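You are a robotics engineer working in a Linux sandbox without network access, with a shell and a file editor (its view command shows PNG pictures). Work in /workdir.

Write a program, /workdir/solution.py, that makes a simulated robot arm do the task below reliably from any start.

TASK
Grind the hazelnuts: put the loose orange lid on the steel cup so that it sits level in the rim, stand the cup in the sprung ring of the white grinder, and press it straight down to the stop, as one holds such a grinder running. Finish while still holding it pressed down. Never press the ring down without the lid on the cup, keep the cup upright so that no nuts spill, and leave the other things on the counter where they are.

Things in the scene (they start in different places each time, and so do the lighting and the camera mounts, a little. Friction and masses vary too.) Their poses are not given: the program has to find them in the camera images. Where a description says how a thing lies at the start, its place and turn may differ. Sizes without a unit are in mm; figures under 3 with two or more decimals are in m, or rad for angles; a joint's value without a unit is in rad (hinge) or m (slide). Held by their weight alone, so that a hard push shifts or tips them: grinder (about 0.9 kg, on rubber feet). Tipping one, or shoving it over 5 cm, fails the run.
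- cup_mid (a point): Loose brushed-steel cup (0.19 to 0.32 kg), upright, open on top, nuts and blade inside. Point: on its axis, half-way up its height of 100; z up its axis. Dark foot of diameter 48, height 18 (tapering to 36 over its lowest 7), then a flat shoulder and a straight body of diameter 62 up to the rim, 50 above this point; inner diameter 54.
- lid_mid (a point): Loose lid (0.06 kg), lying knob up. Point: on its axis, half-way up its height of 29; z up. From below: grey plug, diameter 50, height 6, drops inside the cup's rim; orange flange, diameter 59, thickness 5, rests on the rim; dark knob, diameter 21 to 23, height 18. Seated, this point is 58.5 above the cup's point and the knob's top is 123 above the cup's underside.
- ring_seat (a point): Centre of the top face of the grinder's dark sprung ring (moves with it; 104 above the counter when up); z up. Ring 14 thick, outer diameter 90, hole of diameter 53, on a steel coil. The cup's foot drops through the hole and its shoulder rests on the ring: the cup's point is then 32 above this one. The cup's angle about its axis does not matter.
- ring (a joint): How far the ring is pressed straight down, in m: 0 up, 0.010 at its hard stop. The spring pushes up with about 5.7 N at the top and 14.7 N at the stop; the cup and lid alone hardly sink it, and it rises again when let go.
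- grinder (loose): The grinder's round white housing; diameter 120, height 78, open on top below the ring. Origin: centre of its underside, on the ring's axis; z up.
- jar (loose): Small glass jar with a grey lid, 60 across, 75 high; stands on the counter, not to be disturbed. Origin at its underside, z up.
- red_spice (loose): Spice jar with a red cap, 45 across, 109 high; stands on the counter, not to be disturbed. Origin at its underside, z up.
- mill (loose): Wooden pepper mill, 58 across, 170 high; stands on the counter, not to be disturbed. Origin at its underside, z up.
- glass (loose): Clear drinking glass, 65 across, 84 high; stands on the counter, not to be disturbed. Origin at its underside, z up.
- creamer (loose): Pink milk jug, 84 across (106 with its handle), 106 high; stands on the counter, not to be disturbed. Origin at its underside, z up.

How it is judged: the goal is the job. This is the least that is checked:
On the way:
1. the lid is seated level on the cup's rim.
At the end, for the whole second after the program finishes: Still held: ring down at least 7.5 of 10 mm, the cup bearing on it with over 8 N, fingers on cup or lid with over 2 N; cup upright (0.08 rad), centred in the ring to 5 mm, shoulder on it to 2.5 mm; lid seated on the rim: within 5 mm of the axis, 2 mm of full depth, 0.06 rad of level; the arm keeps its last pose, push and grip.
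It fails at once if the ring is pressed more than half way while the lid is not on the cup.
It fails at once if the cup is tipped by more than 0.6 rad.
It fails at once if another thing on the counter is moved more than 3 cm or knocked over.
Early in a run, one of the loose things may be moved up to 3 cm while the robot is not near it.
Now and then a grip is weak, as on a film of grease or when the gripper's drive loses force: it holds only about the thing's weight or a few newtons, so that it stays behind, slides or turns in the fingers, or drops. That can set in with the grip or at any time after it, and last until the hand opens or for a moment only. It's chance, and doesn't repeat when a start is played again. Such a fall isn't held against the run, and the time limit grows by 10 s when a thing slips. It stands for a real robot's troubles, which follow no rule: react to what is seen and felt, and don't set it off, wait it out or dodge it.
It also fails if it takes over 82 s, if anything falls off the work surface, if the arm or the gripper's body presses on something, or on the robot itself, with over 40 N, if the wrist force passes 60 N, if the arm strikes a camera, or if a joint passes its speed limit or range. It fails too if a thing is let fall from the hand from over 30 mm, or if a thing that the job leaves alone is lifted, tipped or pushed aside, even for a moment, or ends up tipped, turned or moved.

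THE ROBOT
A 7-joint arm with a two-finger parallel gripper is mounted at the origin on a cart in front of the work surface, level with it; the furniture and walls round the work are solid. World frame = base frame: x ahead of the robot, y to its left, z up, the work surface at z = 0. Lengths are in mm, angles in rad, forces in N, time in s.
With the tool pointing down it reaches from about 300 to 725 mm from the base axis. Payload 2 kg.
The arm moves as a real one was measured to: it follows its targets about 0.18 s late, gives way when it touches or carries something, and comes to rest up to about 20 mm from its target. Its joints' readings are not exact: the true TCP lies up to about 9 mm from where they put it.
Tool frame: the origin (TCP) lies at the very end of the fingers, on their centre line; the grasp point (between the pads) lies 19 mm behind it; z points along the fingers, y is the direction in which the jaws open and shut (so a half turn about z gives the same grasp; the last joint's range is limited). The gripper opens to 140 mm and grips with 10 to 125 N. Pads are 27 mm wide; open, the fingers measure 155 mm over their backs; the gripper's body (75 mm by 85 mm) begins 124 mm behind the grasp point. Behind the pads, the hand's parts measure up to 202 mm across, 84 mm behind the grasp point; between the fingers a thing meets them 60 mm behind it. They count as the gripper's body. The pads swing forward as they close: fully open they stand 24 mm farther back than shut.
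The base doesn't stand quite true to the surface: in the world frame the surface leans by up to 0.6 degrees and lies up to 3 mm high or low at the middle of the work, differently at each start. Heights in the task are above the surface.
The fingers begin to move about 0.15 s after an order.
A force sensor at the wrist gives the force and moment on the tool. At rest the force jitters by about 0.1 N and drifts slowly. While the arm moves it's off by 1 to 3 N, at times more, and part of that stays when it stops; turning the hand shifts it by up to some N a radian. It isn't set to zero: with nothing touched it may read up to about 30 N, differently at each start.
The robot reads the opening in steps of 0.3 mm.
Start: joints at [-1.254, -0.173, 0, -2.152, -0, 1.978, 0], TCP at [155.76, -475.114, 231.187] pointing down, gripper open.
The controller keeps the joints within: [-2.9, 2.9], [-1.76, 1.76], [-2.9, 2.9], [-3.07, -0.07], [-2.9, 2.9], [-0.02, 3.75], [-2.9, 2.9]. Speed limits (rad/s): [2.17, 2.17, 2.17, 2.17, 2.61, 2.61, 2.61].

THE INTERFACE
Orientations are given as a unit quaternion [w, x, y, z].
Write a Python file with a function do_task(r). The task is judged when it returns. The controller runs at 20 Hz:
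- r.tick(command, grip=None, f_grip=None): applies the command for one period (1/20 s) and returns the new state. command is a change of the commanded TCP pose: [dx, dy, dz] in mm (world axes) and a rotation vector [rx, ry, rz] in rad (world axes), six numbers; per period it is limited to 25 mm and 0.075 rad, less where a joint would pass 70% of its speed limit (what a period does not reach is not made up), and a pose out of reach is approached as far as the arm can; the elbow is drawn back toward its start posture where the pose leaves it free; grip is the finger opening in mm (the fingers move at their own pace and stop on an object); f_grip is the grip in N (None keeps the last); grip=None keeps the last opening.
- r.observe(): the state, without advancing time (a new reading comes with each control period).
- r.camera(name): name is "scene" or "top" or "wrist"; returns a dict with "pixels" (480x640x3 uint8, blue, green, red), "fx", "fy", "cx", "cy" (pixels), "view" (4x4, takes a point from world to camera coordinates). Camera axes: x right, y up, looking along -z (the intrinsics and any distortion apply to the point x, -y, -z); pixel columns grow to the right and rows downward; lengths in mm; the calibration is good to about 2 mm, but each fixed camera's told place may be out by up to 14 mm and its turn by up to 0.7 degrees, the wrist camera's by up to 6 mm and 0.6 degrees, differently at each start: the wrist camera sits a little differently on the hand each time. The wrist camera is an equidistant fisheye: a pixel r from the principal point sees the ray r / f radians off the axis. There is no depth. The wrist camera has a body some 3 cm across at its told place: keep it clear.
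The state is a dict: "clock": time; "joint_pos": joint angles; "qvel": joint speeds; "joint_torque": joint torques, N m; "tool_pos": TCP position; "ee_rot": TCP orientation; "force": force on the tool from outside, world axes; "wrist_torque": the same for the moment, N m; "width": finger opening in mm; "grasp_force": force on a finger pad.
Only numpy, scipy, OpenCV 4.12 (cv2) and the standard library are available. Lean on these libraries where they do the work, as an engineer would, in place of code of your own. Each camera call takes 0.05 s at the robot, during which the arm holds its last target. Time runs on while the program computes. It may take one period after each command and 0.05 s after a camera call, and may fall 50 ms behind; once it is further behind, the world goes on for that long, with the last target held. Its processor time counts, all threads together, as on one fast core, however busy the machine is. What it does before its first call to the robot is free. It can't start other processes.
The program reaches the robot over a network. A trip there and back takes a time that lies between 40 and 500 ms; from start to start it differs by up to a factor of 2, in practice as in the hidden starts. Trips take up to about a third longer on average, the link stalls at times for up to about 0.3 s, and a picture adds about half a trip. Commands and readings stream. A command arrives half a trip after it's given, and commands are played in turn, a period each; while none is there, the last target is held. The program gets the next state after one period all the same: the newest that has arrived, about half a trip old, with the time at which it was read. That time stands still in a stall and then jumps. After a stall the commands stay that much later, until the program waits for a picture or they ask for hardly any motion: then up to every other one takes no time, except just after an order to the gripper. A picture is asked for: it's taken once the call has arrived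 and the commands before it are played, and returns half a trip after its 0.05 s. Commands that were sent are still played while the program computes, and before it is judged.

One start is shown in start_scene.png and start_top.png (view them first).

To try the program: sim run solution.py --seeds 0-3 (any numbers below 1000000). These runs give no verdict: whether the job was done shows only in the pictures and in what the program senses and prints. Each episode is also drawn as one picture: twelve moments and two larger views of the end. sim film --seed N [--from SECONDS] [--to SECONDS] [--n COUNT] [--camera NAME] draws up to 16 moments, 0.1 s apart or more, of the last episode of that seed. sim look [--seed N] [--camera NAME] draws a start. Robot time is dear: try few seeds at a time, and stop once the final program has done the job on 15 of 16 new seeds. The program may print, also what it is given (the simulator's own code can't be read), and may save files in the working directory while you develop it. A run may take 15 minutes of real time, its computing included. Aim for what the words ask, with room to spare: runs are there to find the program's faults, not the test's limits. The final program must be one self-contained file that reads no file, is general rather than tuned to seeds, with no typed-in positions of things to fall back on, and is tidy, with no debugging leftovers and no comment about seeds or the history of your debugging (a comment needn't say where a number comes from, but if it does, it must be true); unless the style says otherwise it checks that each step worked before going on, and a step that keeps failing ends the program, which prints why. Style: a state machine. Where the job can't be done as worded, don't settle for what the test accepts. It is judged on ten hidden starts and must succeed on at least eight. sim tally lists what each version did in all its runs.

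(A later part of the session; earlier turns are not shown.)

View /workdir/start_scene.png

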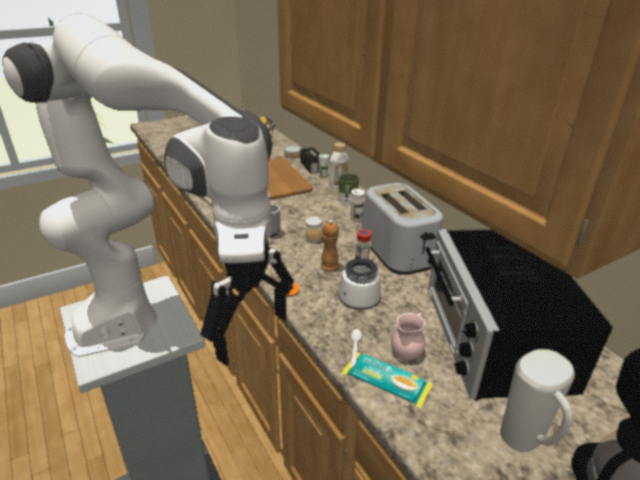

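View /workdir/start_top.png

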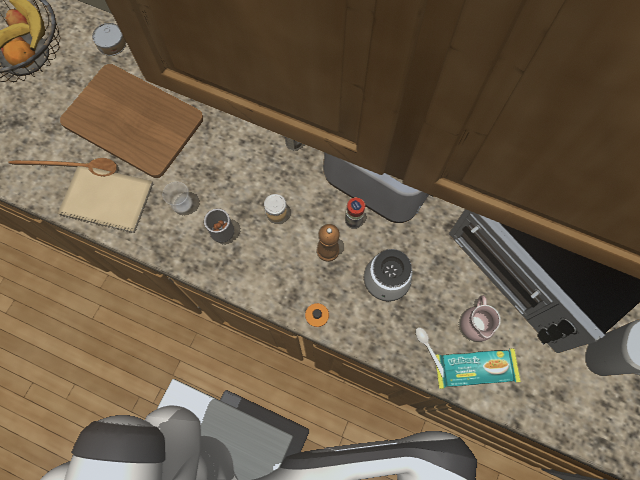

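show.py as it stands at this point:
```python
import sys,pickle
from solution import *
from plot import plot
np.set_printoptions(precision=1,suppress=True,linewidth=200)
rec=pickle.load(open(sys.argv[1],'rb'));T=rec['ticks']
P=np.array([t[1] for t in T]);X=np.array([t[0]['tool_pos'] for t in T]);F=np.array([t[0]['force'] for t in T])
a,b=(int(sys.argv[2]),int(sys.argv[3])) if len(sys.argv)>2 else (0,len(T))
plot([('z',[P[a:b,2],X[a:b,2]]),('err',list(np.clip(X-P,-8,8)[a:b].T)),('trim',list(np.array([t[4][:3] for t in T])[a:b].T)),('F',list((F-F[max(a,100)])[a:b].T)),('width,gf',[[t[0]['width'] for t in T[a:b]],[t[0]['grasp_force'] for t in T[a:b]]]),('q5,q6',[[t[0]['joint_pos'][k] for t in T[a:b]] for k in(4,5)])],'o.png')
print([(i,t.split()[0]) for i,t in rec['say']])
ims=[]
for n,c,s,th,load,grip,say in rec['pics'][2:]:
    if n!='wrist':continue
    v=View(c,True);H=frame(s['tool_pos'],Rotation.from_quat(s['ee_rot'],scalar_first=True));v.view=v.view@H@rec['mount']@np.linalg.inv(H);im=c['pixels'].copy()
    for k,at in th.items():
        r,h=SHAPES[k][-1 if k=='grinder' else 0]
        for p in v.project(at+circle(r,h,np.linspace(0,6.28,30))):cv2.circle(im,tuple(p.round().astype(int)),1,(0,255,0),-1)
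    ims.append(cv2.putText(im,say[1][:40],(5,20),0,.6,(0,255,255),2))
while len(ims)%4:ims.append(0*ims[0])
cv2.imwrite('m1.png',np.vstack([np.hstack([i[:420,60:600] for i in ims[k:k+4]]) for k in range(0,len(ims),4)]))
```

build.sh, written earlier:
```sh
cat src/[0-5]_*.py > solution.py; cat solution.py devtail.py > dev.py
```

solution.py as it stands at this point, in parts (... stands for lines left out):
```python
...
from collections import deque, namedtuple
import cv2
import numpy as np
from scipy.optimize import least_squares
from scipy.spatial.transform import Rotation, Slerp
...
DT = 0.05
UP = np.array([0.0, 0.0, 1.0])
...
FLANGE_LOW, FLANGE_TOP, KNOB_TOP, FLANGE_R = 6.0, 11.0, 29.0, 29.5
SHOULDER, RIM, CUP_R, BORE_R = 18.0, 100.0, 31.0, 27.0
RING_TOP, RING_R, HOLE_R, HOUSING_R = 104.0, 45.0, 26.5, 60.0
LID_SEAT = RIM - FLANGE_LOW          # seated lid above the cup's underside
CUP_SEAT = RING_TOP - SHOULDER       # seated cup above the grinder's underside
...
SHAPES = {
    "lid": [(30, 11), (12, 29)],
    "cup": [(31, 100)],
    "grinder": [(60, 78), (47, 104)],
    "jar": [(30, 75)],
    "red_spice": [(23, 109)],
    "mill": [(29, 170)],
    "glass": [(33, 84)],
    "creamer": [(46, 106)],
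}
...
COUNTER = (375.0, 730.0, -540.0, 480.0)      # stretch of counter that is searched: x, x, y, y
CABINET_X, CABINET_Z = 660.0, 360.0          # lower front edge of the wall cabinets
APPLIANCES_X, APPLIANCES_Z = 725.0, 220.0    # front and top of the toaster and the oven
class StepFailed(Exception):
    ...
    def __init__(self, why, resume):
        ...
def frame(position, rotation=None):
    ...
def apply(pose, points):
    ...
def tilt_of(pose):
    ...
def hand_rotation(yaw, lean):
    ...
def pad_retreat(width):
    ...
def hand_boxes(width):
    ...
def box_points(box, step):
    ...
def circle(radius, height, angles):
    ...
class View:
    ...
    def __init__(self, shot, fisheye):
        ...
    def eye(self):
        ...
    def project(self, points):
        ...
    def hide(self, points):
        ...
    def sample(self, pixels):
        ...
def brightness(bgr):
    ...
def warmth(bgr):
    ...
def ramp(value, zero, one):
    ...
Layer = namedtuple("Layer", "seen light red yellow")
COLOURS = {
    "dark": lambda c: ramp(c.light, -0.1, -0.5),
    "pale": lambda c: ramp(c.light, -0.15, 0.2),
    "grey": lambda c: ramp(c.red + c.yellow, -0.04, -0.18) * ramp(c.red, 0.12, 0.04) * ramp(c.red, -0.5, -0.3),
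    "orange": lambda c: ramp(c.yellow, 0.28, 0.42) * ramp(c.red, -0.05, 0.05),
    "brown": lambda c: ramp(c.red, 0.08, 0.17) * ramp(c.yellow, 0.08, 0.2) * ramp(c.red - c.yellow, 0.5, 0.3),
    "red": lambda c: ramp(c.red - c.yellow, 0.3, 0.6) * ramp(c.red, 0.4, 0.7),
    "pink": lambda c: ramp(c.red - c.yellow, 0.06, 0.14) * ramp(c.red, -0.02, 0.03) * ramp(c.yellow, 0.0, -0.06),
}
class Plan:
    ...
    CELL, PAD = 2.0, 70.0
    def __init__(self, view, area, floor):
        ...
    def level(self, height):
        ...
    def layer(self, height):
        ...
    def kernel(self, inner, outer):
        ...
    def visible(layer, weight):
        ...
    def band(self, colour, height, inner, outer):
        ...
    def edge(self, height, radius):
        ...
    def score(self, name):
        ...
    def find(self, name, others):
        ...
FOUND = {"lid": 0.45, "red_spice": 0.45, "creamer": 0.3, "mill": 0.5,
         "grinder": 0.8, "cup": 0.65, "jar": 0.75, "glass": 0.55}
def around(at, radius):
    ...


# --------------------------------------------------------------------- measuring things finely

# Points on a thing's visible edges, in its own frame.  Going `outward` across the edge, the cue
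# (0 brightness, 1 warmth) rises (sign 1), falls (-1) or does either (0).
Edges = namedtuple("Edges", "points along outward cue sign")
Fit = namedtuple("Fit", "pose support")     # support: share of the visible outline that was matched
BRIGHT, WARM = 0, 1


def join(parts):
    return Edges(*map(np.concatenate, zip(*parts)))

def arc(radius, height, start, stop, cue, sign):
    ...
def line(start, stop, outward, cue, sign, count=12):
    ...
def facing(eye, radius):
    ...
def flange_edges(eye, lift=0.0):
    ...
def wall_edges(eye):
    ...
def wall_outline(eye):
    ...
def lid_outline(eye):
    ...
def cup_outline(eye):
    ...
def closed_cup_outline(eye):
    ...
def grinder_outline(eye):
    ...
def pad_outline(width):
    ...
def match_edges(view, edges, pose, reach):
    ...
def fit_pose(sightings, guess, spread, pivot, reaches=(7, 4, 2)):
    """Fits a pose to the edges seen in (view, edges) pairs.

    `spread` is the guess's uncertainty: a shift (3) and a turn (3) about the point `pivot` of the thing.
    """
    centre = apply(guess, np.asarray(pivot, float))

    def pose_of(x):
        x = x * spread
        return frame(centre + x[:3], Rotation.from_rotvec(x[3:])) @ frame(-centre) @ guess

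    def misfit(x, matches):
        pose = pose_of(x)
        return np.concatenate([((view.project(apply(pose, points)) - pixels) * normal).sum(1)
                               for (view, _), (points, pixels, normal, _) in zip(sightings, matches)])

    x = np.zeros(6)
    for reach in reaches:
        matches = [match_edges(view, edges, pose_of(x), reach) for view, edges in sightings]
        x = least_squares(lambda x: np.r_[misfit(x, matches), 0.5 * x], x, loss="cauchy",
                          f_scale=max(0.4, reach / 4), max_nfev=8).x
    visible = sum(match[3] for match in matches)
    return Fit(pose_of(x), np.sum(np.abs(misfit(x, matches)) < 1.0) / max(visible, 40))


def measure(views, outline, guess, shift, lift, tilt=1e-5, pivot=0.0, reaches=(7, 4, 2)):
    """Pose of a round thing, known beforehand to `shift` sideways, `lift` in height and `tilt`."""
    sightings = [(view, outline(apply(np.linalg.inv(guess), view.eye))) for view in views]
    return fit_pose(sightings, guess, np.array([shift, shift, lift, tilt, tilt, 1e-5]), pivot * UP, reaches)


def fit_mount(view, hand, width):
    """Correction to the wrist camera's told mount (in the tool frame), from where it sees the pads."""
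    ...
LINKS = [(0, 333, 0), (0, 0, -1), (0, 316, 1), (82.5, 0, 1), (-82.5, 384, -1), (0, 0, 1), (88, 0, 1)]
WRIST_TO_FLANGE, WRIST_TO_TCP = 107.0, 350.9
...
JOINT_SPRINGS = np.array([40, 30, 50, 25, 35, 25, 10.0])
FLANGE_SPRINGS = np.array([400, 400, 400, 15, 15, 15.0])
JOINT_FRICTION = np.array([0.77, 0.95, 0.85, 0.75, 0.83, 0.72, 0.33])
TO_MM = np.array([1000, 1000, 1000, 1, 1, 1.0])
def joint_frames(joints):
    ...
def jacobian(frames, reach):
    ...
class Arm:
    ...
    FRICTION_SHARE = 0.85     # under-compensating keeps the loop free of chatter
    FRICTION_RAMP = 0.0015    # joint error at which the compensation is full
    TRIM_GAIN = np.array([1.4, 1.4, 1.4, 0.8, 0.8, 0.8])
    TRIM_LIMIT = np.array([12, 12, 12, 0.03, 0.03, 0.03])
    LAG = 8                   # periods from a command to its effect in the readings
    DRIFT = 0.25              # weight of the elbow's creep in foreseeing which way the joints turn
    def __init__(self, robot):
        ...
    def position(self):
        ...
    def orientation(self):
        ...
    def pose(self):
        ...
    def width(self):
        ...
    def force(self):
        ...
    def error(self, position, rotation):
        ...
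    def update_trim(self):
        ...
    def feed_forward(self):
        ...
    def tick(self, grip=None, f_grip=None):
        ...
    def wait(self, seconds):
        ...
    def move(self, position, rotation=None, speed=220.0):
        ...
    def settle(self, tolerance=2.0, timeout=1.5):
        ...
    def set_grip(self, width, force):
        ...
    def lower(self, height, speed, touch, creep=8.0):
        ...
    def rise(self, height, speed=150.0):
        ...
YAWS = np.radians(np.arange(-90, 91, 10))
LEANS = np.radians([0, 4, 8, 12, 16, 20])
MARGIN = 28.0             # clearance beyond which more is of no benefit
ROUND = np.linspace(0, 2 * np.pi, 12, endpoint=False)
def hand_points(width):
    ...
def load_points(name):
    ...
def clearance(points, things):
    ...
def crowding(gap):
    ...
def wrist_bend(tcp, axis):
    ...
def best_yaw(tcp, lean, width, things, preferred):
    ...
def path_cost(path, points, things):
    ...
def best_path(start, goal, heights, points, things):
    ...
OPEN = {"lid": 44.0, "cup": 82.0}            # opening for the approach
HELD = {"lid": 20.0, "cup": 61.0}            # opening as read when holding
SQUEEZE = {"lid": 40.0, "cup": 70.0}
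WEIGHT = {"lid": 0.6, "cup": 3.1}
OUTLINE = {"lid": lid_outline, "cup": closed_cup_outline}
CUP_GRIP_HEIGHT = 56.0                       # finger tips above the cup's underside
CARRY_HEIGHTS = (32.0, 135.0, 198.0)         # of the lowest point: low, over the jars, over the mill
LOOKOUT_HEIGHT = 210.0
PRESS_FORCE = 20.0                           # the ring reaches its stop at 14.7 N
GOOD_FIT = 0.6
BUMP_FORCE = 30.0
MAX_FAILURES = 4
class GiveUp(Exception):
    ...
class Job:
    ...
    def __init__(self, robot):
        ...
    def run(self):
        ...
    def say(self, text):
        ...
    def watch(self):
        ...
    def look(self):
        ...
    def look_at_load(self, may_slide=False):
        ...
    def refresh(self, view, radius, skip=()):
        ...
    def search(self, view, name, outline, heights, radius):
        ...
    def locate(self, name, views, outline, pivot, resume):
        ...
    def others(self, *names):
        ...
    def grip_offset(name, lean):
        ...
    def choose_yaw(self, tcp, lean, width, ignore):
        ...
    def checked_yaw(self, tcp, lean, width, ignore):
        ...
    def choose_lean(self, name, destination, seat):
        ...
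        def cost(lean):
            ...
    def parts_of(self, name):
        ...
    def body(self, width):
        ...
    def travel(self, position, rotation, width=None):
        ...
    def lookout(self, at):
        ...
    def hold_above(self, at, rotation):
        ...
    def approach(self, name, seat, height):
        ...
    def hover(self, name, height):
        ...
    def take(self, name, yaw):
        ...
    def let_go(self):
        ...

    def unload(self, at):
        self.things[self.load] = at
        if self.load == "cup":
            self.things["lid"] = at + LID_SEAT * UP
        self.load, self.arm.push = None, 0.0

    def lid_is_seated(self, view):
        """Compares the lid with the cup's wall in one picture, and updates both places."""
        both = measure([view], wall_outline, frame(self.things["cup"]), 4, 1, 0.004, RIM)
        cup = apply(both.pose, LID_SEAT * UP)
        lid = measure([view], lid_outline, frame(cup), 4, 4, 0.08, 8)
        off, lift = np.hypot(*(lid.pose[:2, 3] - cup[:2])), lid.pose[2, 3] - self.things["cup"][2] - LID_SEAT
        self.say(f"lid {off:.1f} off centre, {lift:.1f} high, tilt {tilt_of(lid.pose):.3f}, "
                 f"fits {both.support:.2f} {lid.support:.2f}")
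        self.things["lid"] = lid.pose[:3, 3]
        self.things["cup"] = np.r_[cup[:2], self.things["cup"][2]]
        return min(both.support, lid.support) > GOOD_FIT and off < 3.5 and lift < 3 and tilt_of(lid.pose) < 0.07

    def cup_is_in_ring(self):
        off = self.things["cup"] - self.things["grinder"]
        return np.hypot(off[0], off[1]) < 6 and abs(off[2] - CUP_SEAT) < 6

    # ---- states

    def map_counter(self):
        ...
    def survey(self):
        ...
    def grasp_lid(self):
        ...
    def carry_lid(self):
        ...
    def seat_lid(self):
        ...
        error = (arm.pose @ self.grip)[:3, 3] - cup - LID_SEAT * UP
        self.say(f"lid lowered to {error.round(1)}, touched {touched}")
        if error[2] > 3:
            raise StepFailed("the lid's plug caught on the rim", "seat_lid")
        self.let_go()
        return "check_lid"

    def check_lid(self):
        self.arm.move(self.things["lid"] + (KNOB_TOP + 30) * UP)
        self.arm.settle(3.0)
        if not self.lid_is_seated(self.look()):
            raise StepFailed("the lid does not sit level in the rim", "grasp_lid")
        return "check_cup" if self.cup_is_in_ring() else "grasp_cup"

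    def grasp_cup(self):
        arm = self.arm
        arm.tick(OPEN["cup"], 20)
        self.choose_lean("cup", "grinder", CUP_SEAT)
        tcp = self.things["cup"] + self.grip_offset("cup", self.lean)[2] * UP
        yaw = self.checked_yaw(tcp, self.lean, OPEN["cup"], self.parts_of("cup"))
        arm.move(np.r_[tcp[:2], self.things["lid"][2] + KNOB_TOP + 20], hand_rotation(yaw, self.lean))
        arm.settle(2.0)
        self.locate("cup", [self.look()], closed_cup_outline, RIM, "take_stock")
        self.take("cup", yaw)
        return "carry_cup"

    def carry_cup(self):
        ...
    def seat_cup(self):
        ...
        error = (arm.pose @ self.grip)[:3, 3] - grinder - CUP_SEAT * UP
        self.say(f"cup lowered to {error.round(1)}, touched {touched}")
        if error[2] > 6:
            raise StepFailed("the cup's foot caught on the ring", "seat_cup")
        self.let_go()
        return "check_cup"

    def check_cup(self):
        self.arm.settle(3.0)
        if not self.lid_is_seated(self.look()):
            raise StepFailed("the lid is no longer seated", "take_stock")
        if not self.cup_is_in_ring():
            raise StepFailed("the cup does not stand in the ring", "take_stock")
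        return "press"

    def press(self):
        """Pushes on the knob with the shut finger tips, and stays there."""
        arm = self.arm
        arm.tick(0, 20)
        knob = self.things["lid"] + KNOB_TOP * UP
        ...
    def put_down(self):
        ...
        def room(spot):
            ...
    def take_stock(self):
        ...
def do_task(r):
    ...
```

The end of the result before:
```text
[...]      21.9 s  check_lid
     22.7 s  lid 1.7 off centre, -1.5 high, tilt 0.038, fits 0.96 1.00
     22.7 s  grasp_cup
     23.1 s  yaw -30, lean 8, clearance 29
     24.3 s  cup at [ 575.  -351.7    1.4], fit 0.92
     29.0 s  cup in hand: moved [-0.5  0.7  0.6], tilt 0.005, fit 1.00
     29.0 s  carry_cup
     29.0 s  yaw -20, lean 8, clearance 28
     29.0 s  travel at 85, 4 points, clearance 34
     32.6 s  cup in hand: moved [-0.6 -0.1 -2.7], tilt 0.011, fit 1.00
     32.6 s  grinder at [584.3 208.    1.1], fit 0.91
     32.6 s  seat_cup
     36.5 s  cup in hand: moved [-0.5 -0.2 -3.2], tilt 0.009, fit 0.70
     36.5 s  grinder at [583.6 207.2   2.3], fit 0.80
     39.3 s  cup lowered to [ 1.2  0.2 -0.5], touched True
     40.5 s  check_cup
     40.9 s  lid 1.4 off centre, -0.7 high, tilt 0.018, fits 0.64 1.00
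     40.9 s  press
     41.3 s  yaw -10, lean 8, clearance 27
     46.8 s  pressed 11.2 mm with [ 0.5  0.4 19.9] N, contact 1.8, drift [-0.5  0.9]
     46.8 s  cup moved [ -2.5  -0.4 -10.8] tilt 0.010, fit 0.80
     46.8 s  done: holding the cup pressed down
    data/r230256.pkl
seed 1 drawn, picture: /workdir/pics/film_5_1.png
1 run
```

```bash
cd /workdir; python3 show.py data/r230256.pkl
```

View /workdir/m1.png

View /workdir/o.png

View /workdir/pics/film_5_1.png

```text
[(0, 'map_counter'), (0, 'survey'), (77, 'shifts'), (77, 'grasp_lid'), (78, 'yaw'), (78, 'travel'), (121, 'lid'), (196, 'lid'), (196, 'carry_lid'), (196, 'yaw'), (196, 'travel'), (275, 'lid'), (275, 'cup'), (275, 'seat_lid'), (306, 'lid'), (306, 'cup'), (368, 'lid'), (383, 'check_lid'), (398, 'lid'), (398, 'grasp_cup'), (399, 'yaw'), (423, 'cup'), (511, 'cup'), (511, 'carry_cup'), (511, 'yaw'), (511, 'travel'), (575, 'cup'), (575, 'grinder'), (575, 'seat_cup'), (645, 'cup'), (645, 'grinder'), (693, 'cup'), (717, 'check_cup'), (725, 'lid'), (725, 'press'), (726, 'yaw'), (835, 'pressed'), (835, 'cup'), (835, 'done:')]
```

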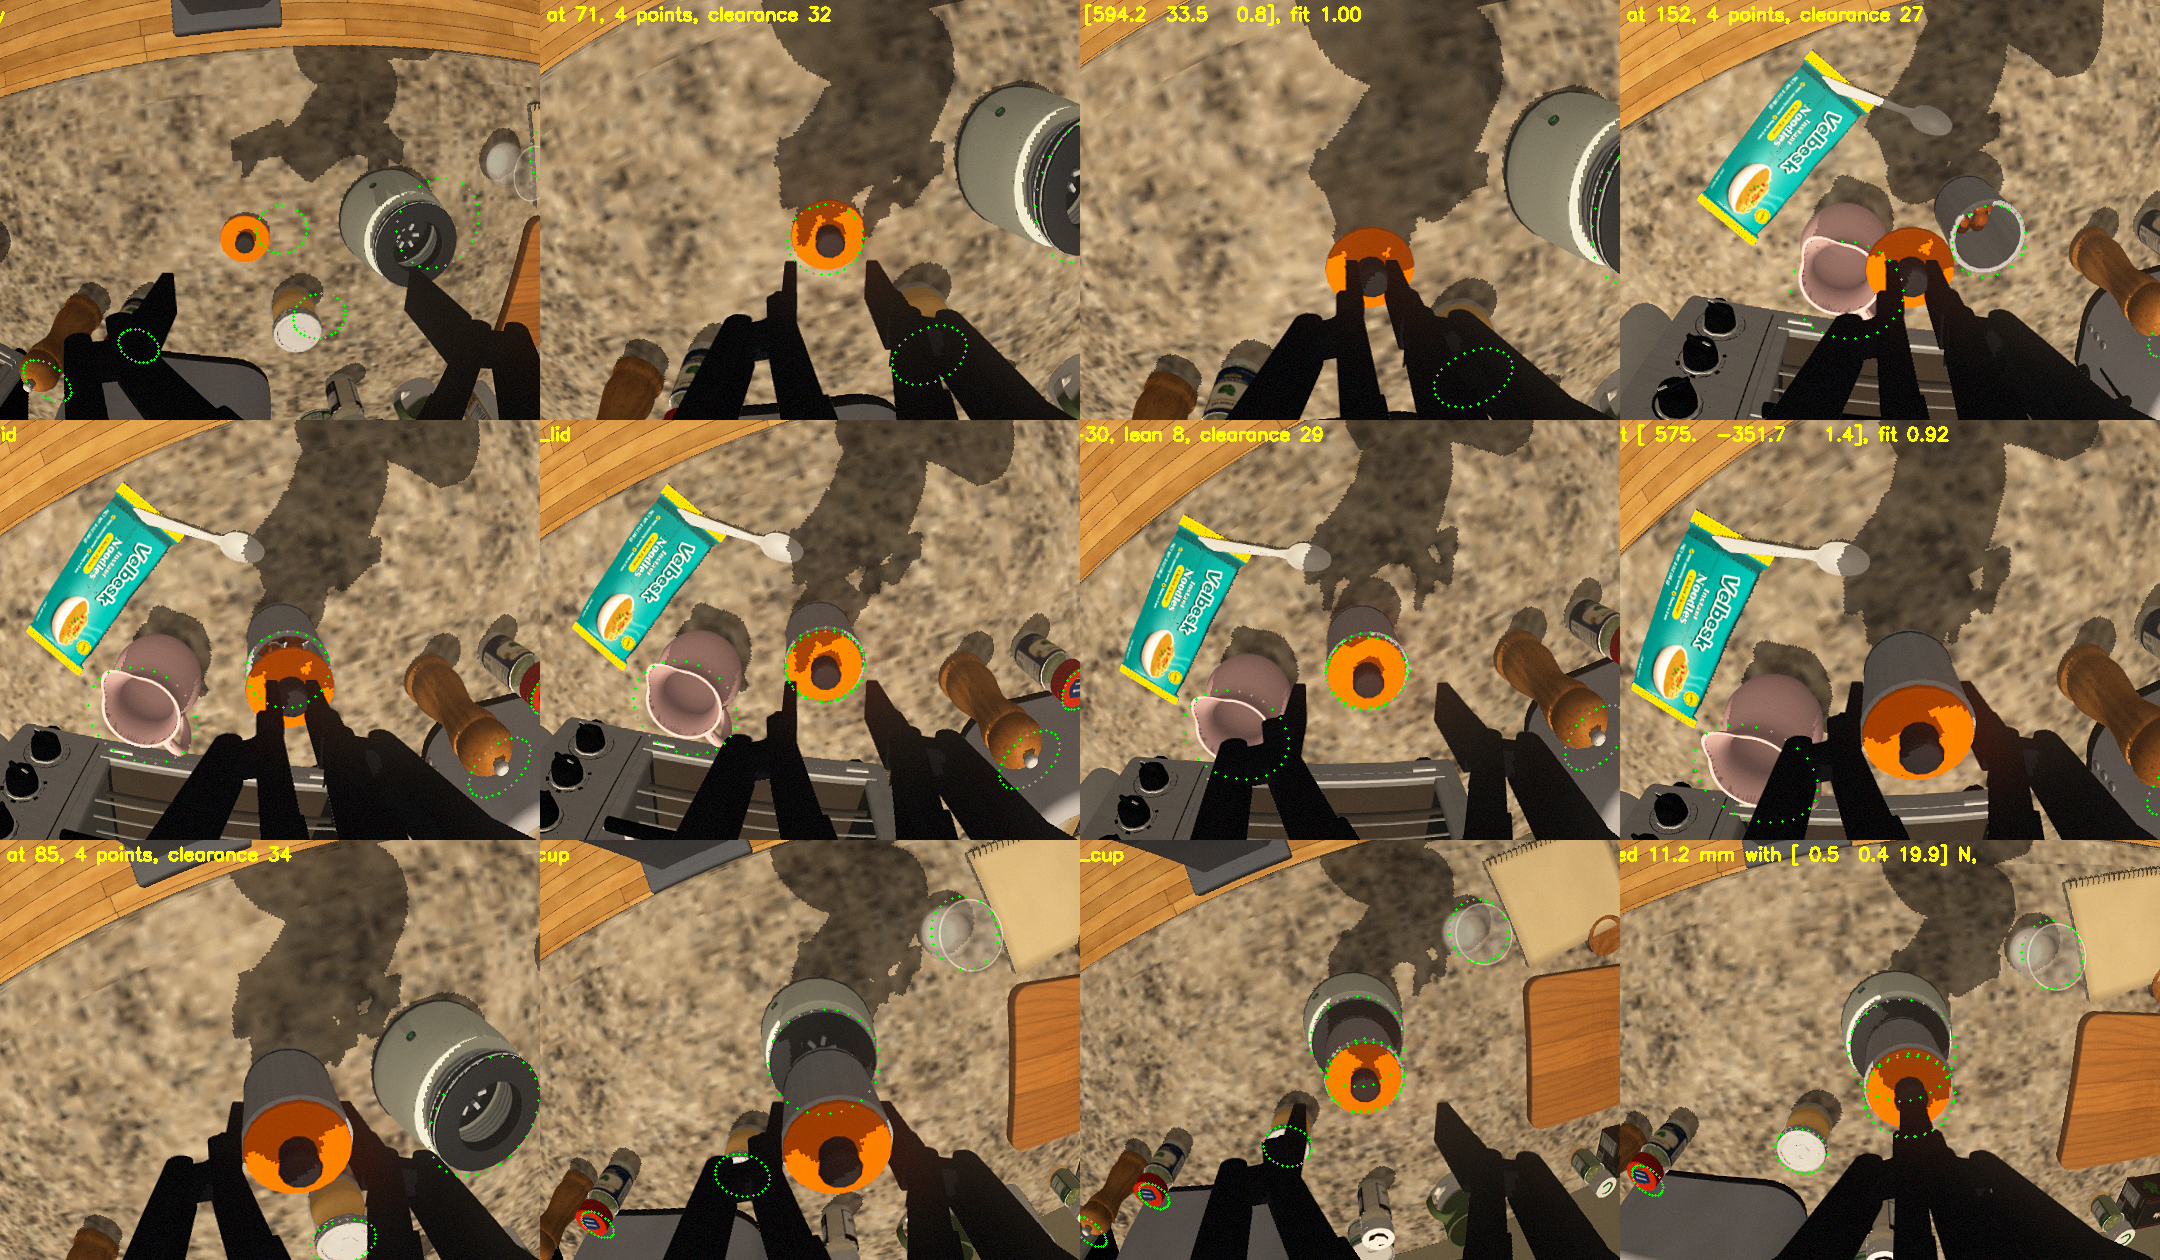

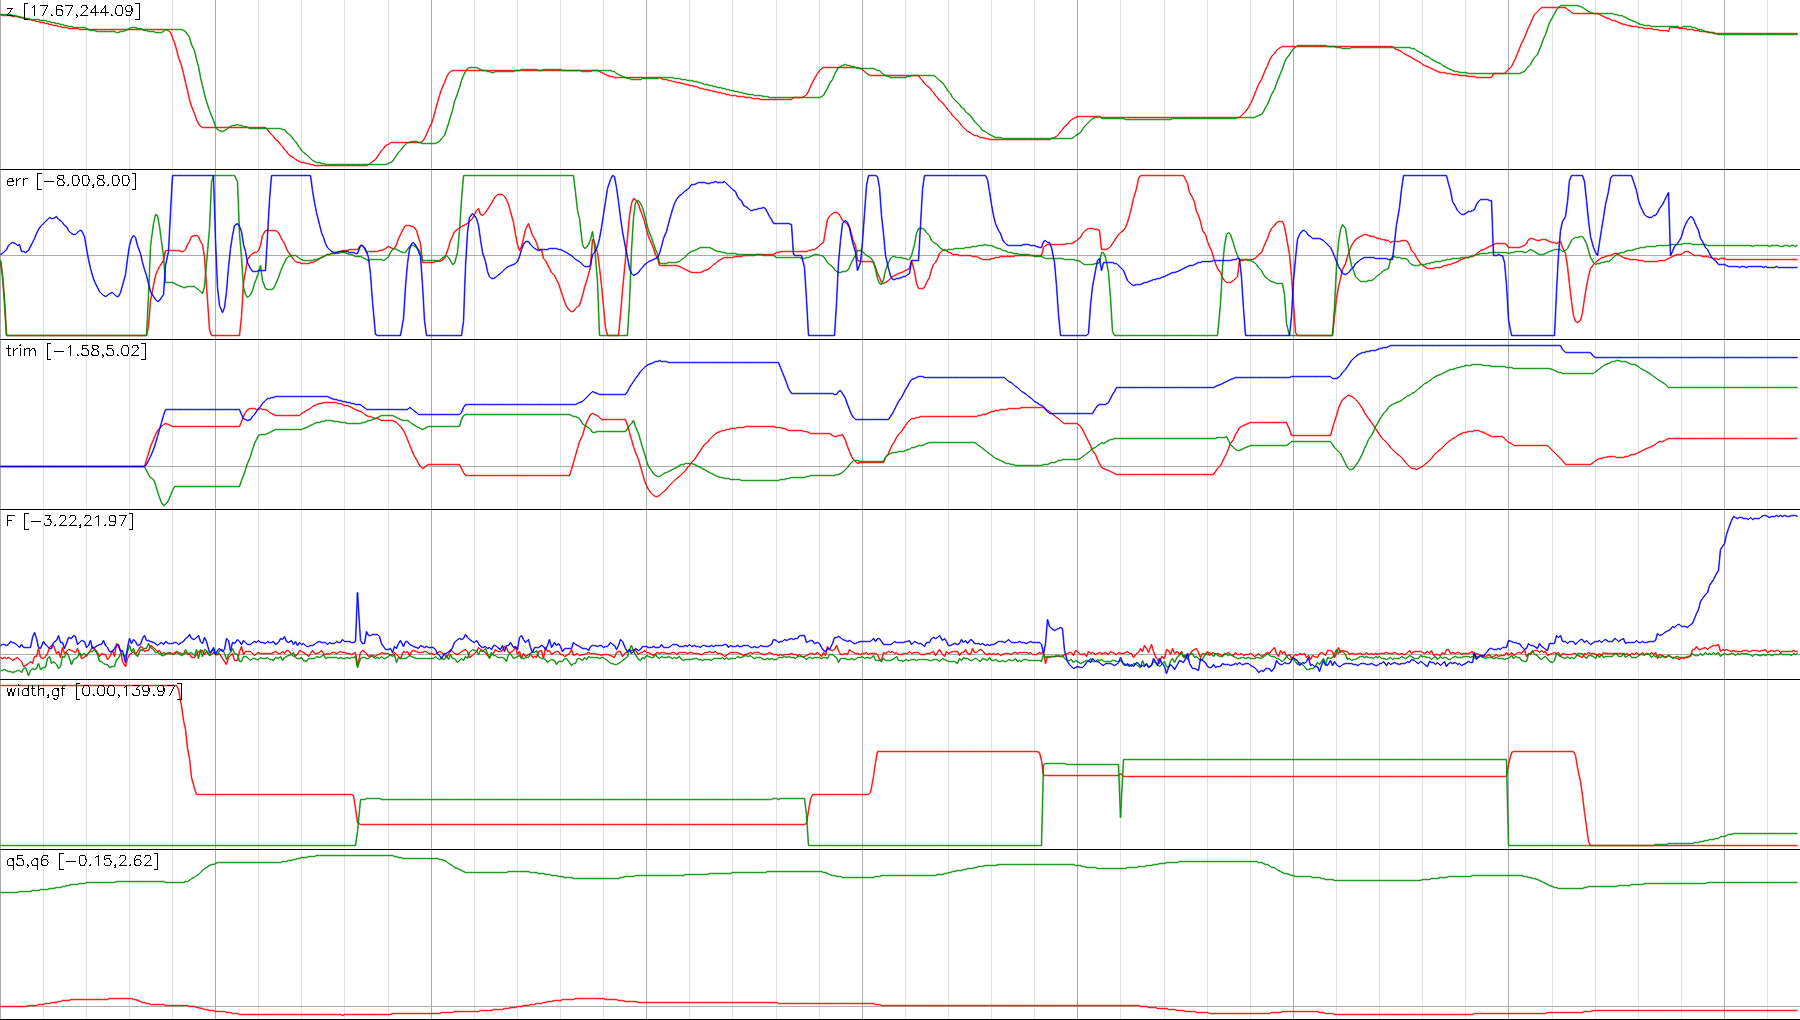

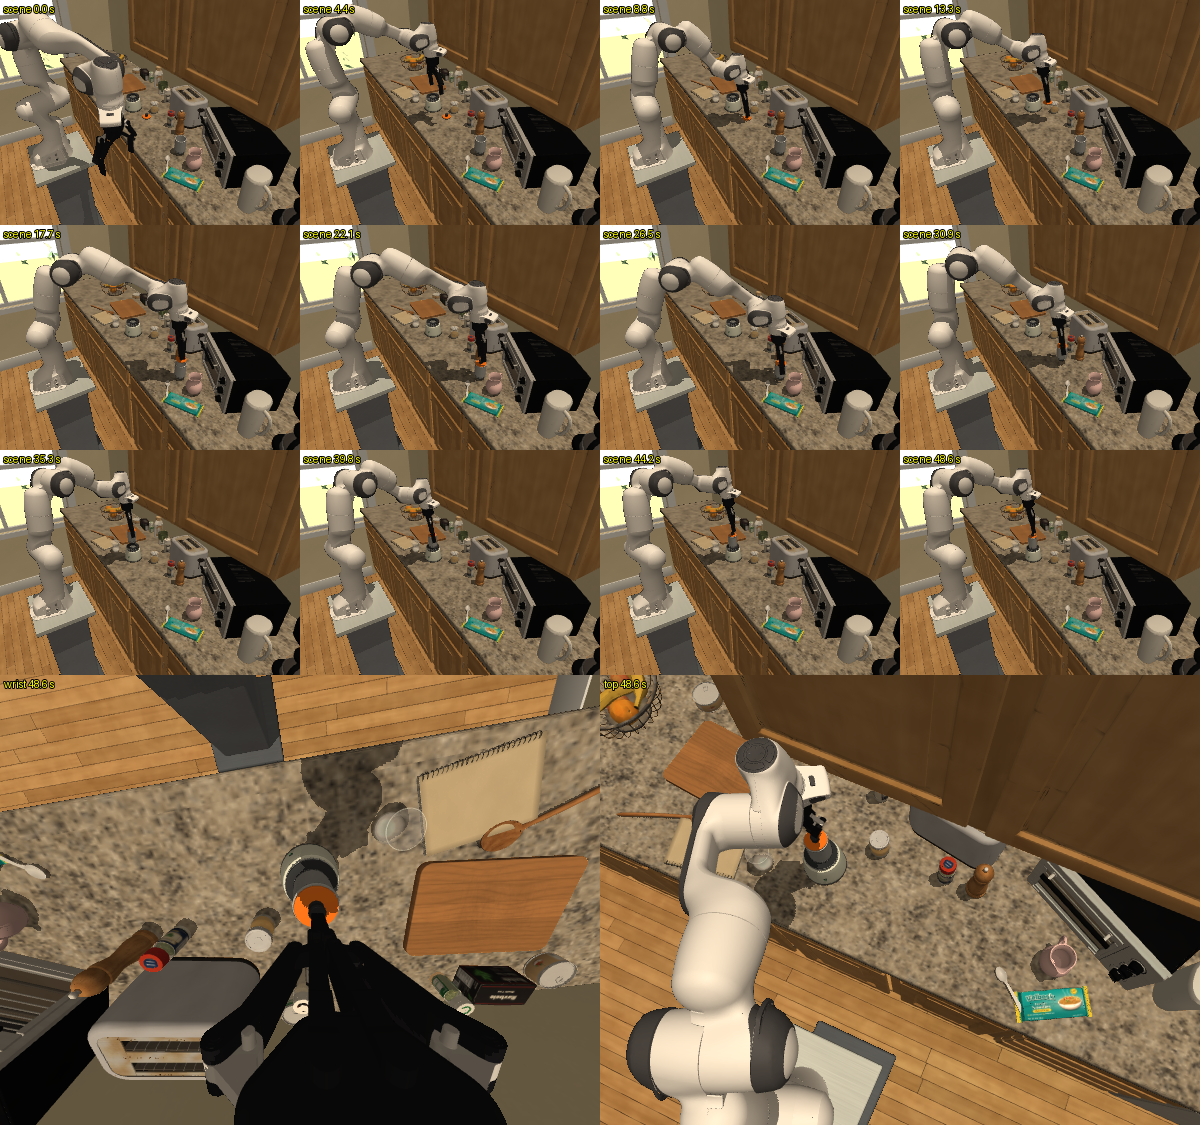

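```bash
cd /workdir; cat > ed.py <<'E'
class F:
    def __init__(s,n):import glob;s.n=glob.glob(f'src/{n}_*.py')[0];s.s=open(s.n).read()
    def rep(s,a,b):
        assert a in s.s,a
        s.s=s.s.replace(a,b);open(s.n,'w').write(s.s);return s
    def cut(s,a,b,new):
        i=s.s.index(a);j=s.s.index(b,i);s.s=s.s[:i]+new+s.s[j:];open(s.n,'w').write(s.s);return s
E
python3 - <<'E'
from ed import F
F(2).cut('''    visible = sum(match[3]''','''

def measure''','''    errors, visible = np.abs(misfit(x, matches)), sum(match[3] for match in matches)
    return Fit(pose_of(x), np.sum(errors < 1.0) / max(len(errors), 0.7 * visible, 25))
''').rep("support: share of the visible outline that was matched","support: share of the edges found that agree with the pose")
j=F(5)
j.cut("    def lid_is_seated","    def cup_is_in_ring",'''    def lid_sits_at(self, view, seat, play):
        """Measures the lid; says whether it lies level at `seat`, to within `play` sideways."""
        fit = measure([view], lid_outline, frame(seat), 4, 4, 0.08, 8, reaches=(12, 7, 4, 2))
        error = fit.pose[:3, 3] - seat
        self.say(f"lid off its seat by {error.round(1)}, tilt {tilt_of(fit.pose):.3f}, fit {fit.support:.2f}")
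        if fit.support < GOOD_FIT:
            raise StepFailed("cannot make out the lid", "take_stock")
        self.things["lid"] = fit.pose[:3, 3]
        return np.hypot(error[0], error[1]) < play and error[2] < 3 and tilt_of(fit.pose) < 0.075

''')
j.cut("    def check_lid","    def grasp_cup",'''    def check_lid(self):
        self.arm.move(self.things["lid"] + (KNOB_TOP + 30) * UP)
        self.arm.settle(3.0)
        if self.cup_is_in_ring():
            return "check_cup"
        view = self.look()
        wall = measure([view], wall_outline, frame(self.things["cup"]), 3, 0.5)
        self.say(f"wall {(wall.pose[:3,3]-self.things['cup']).round(1)} {wall.support:.2f}")
        if wall.support > GOOD_FIT:
            self.things["cup"] = wall.pose[:3, 3]
        if not self.lid_sits_at(view, self.things["cup"] + LID_SEAT * UP, 4.5):
            raise StepFailed("the lid does not sit level in the rim", "grasp_lid")
        return "grasp_cup"

''')
j.cut("    def check_cup","    def press",'''    def check_cup(self):
        """The lid is level, central and at the right height only if both it and the cup are seated."""
        self.arm.settle(3.0)
        if not self.lid_sits_at(self.look(), self.things["grinder"] + (CUP_SEAT + LID_SEAT) * UP, 8):
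            raise StepFailed("the closed cup does not stand level in the ring", "grasp_cup")
        return "press"

''')
E
sh build.sh; sim run dev.py --seeds 8,6,20,31
```

```text
seed 8: ran (54.64 s, 0.68 s of it while the program computed)
  peaks (forces smoothed over 0.04 s; joint_speed as a share of its limit): {'wrist_N': 19.64, 'joint_speed': 0.51}
  printed:
      0.0 s  map_counter
      0.0 s  survey
      5.2 s  shifts {'lid': [24.0, 2.0], 'grinder': [0.0, -2.0], 'glass': [8.0, 0.0]}
      5.2 s  grasp_lid
      5.7 s  yaw 70, lean 12, clearance 34
      5.7 s  travel at 137, 4 points, clearance 34
     10.1 s  lid at [454.2 320.2   1.3], fit 1.00
     14.3 s  lid in hand: moved [-0.1 -0.   0.8], tilt 0.022, fit 1.00
     14.3 s  carry_lid
     14.3 s  yaw -20, lean 12, clearance 25
     14.3 s  travel at 155, 4 points, clearance 20
     20.6 s  lid in hand: moved [ 0.6 -0.1 -1.3], tilt 0.002, fit 1.00
     20.6 s  cup at [ 595.4 -318.9    2.8], fit 0.96
     20.6 s  seat_lid
     23.0 s  lid in hand: moved [-0.3 -0.   0.2], tilt 0.015, fit 1.00
     23.0 s  cup at [ 595.4 -318.7    2.7], fit 0.96
     26.0 s  lid lowered to [ 1.4 -0.1  0.6], touched True
     26.7 s  check_lid
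     27.2 s  wall [ 0.9 -0.6  0.1] 0.95
     27.2 s  lid off its seat by [-0.2  0.1 -2.3], tilt 0.025, fit 1.00
     27.2 s  grasp_cup
     27.7 s  yaw 40, lean 16, clearance 16
     30.9 s  cup at [ 5.938e+02 -3.174e+02  4.000e-01], fit 1.00
     35.8 s  cup in hand: moved [ 0.9  0.5 -1. ], tilt 0.011, fit 1.00
     35.8 s  carry_cup
     35.8 s  yaw 0, lean 16, clearance 111
     35.8 s  travel at 88, 4 points, clearance 20
     38.9 s  cup in hand: moved [ 0.1 -0.2 -0.2], tilt 0.016, fit 1.00
     38.9 s  grinder at [505.9  95.2   1.4], fit 0.90
     38.9 s  seat_cup
     41.8 s  cup in hand: moved [-2.5 -0.5 -2.9], tilt 0.053, fit 0.81
     41.8 s  grinder at [504.6  94.    2.8], fit 0.80
     45.0 s  cup lowered to [ 0.8  0.2 -4.8], touched False
     46.3 s  check_cup
     46.6 s  lid off its seat by [ 2.8  0.5 -1.1], tilt 0.017, fit 1.00
     46.6 s  press
     46.9 s  yaw 0, lean 8, clearance 98
     53.0 s  pressed 11.1 mm with [ 1.  -0.1 19.8] N, contact 0.8, drift [-0.3  0. ]
     53.0 s  cup moved [-1.3 -4.9 -6.7] tilt 0.052, fit 0.85
     53.0 s  done: holding the cup pressed down
    data/r223148.pkl
seed 6: ran (33.98 s, 0.62 s of it while the program computed)
  peaks (forces smoothed over 0.04 s; joint_speed as a share of its limit): {'wrist_N': 3.86, 'joint_speed': 0.4}
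  printed:
      0.0 s  map_counter
      0.0 s  survey
      5.4 s  shifts {'lid': [-6.0, -14.0], 'glass': [14.0, -2.0]}
      5.4 s  grasp_lid
      6.0 s  yaw 50, lean 8, clearance 31
      6.0 s  travel at 76, 4 points, clearance 27
      8.7 s  lid at [492.6 308.1   4.3], fit 1.00
     12.8 s  lid in hand: moved [-0.1 -0.   0.6], tilt 0.009, fit 1.00
     12.8 s  carry_lid
     12.8 s  yaw -10, lean 8, clearance 53
     12.8 s  travel at 53, 4 points, clearance 33
     15.3 s  lid in hand: moved [-0.1 -0.1  0.2], tilt 0.014, fit 1.00
     15.3 s  cup at [462.3 -27.7   5.2], fit 0.99
     15.3 s  seat_lid
     18.9 s  lid in hand: moved [ 0.1  0.1 -0.2], tilt 0.005, fit 0.96
     18.9 s  cup at [462.9 -28.5   4.1], fit 0.68
     21.5 s  lid lowered to [ 0.4 -0.1  5.8], touched True
     21.5 s  seat_lid failed: the lid's plug caught on the rim
     21.5 s  seat_lid
     23.0 s  lid in hand: moved [ 0.2 -0.   0.1], tilt 0.020, fit 0.98
     23.0 s  cup at [463.  -28.5   4.1], fit 0.67
     25.3 s  lid lowered to [ 0.7 -0.3  5.9], touched True
     25.3 s  seat_lid failed: the lid's plug caught on the rim
     25.3 s  seat_lid
     26.7 s  lid in hand: moved [ 0.  0. -0.], tilt 0.014, fit 0.98
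     26.7 s  cup at [463.1 -28.6   3.9], fit 0.67
     28.9 s  lid lowered to [0.6 0.1 6. ], touched True
     28.9 s  seat_lid failed: the lid's plug caught on the rim
     28.9 s  seat_lid
     30.1 s  lid in hand: moved [ 0.2 -0.  -0.1], tilt 0.027, fit 1.00
     30.1 s  cup at [463.  -28.6   4. ], fit 0.67
     32.4 s  lid lowered to [ 0.9 -0.1  5.9], touched True
     32.4 s  seat_lid failed: the lid's plug caught on the rim
     32.4 s  giving up: seat_lid keeps failing: the lid's plug caught on the rim
    data/r287163.pkl
seed 20: ran (50.78 s, 0.68 s of it while the program computed)
  peaks (forces smoothed over 0.04 s; joint_speed as a share of its limit): {'wrist_N': 19.53, 'joint_speed': 0.62}
  printed:
      0.0 s  map_counter
      0.0 s  survey
      4.8 s  shifts {'lid': [12.0, 6.0], 'grinder': [0.0, 6.0], 'glass': [16.0, 4.0]}
      4.8 s  grasp_lid
      5.3 s  yaw -30, lean 16, clearance 78
      5.3 s  travel at 76, 4 points, clearance 42
      7.2 s  lid at [447.1 187.3   1.8], fit 1.00
     10.7 s  lid in hand: moved [-1.1  0.4 -0.9], tilt 0.003, fit 1.00
     10.7 s  carry_lid
     10.7 s  yaw 0, lean 16, clearance 27
     10.7 s  travel at 156, 4 points, clearance 24
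     16.3 s  lid in hand: moved [ 0.5  0.2 -0.6], tilt 0.006, fit 1.00
     16.3 s  cup at [ 578.5 -332.3    7.1], fit 0.97
     16.3 s  seat_lid
     17.9 s  lid in hand: moved [ 0.1  0.1 -0.2], tilt 0.019, fit 1.00
     17.9 s  cup at [ 578.4 -332.3    7.1], fit 0.97
     20.5 s  lid lowered to [ 0.7 -0.3  4.1], touched True
     20.5 s  seat_lid failed: the lid's plug caught on the rim
     20.5 s  seat_lid
     21.7 s  lid in hand: moved [ 0. -0.  0.], tilt 0.014, fit 1.00
     21.7 s  cup at [ 578.3 -332.3    7.3], fit 0.96
     25.0 s  lid lowered to [-0.3 -1.5 -2. ], touched False
     25.7 s  check_lid
     26.4 s  wall [ 1.1 -0.4  0.1] 0.96
     26.4 s  lid off its seat by [ 1.8  1.  -2.5], tilt 0.031, fit 1.00
     26.4 s  grasp_cup
     26.7 s  yaw 40, lean 12, clearance 23
     28.3 s  cup at [ 579.9 -331.5    4.5], fit 0.97
     33.1 s  cup in hand: moved [-1.5 -2.   1.4], tilt 0.016, fit 1.00
     33.1 s  carry_cup
     33.1 s  yaw -10, lean 12, clearance 96
     33.1 s  travel at 85, 4 points, clearance 22
     36.2 s  cup in hand: moved [-0.2 -0.2  1.6], tilt 0.009, fit 1.00
     36.2 s  grinder at [5.326e+02 4.110e+01 5.000e-01], fit 0.87
     36.2 s  seat_cup
     39.2 s  cup in hand: moved [-1.7 -0.3  0.1], tilt 0.022, fit 0.83
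     39.2 s  grinder at [531.1  39.4   2.5], fit 0.78
     41.1 s  cup lowered to [ 0.1 -0.3  4.5], touched True
     42.4 s  check_cup
     42.7 s  lid off its seat by [ 0.5 -0.4 -0.5], tilt 0.016, fit 1.00
     42.7 s  press
     43.1 s  yaw -10, lean 8, clearance 81
     49.2 s  pressed 11.1 mm with [ 0.8 -0.1 19.7] N, contact 1.0, drift [-0.5  0.1]
     49.2 s  cup moved [  0.8  -1.9 -15.7] tilt 0.021, fit 0.86
     49.2 s  done: holding the cup pressed down
    data/r248493.pkl
seed 31: ran (43.7 s, 0.92 s of it while the program computed)
  peaks (forces smoothed over 0.04 s; joint_speed as a share of its limit): {'wrist_N': 19.96, 'joint_speed': 0.25}
  printed:
      0.0 s  map_counter
      0.0 s  survey
      3.4 s  shifts {'lid': [-16.0, -14.0], 'grinder': [-2.0, 6.0], 'cup': [-10.0, -14.0]}
      3.4 s  grasp_lid
      3.8 s  yaw 0, lean 8, clearance 24
      3.8 s  travel at 139, 4 points, clearance 31
      6.1 s  lid at [ 570.2 -104.7    2.7], fit 1.00
     10.4 s  lid in hand: moved [ 0.5 -0.  -0.1], tilt 0.018, fit 1.00
     10.4 s  carry_lid
     10.4 s  yaw 0, lean 8, clearance 142
     10.4 s  travel at 157, 4 points, clearance 22
     14.2 s  lid in hand: moved [ 0.3  0.1 -0.2], tilt 0.018, fit 1.00
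     14.2 s  cup at [461.3 141.8   2.1], fit 0.95
     14.2 s  seat_lid
     16.9 s  lid in hand: moved [ 0.1 -0.   0.2], tilt 0.033, fit 1.00
     16.9 s  cup at [460.5 140.8   3.4], fit 0.93
     20.2 s  lid lowered to [ 0.3  0.3 -1.7], touched False
     21.0 s  check_lid
     21.3 s  wall [2.4 0.7 0.2] 1.00
     21.3 s  lid off its seat by [-1.7 -0.8 -3.3], tilt 0.021, fit 1.00
     21.3 s  grasp_cup
     21.6 s  yaw 0, lean 8, clearance 142
     22.6 s  cup at [461.6 141.1  -0.7], fit 0.99
     27.2 s  cup in hand: moved [1.9 0.3 0.3], tilt 0.028, fit 1.00
     27.2 s  carry_cup
     27.2 s  yaw -20, lean 8, clearance 161
     27.2 s  travel at 89, 4 points, clearance 37
     28.8 s  cup in hand: moved [-0.3  0.   0.6], tilt 0.027, fit 0.96
     28.8 s  grinder at [ 457.6 -110.1    0.9], fit 0.86
     28.8 s  seat_cup
     32.2 s  cup in hand: moved [ -2.4   2.7 -15.3], tilt 0.067, fit 0.73
     32.2 s  grinder at [ 4.578e+02 -1.110e+02 -3.000e-01], fit 0.70
     35.0 s  cup lowered to [-0.2  0.  -5.8], touched False
     36.1 s  check_cup
     36.5 s  lid off its seat by [-1.8 -3.   0.3], tilt 0.012, fit 1.00
     36.5 s  press
     36.9 s  yaw -20, lean 8, clearance 165
     42.1 s  pressed 11.0 mm with [ 0.6 -0.1 20.1] N, contact 2.1, drift [0.4 0.1]
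     42.1 s  cup moved [-3.5  0.9 -3.7] tilt 0.040, fit 0.82
     42.1 s  done: holding the cup pressed down
    data/r230979.pkl
seed 6 drawn, picture: /workdir/pics/film_9_6.png
seed 8 drawn, picture: /workdir/pics/film_9_8.png
seed 20 drawn, picture: /workdir/pics/film_9_20.png
seed 31 drawn, picture: /workdir/pics/film_9_31.png
4 run
```

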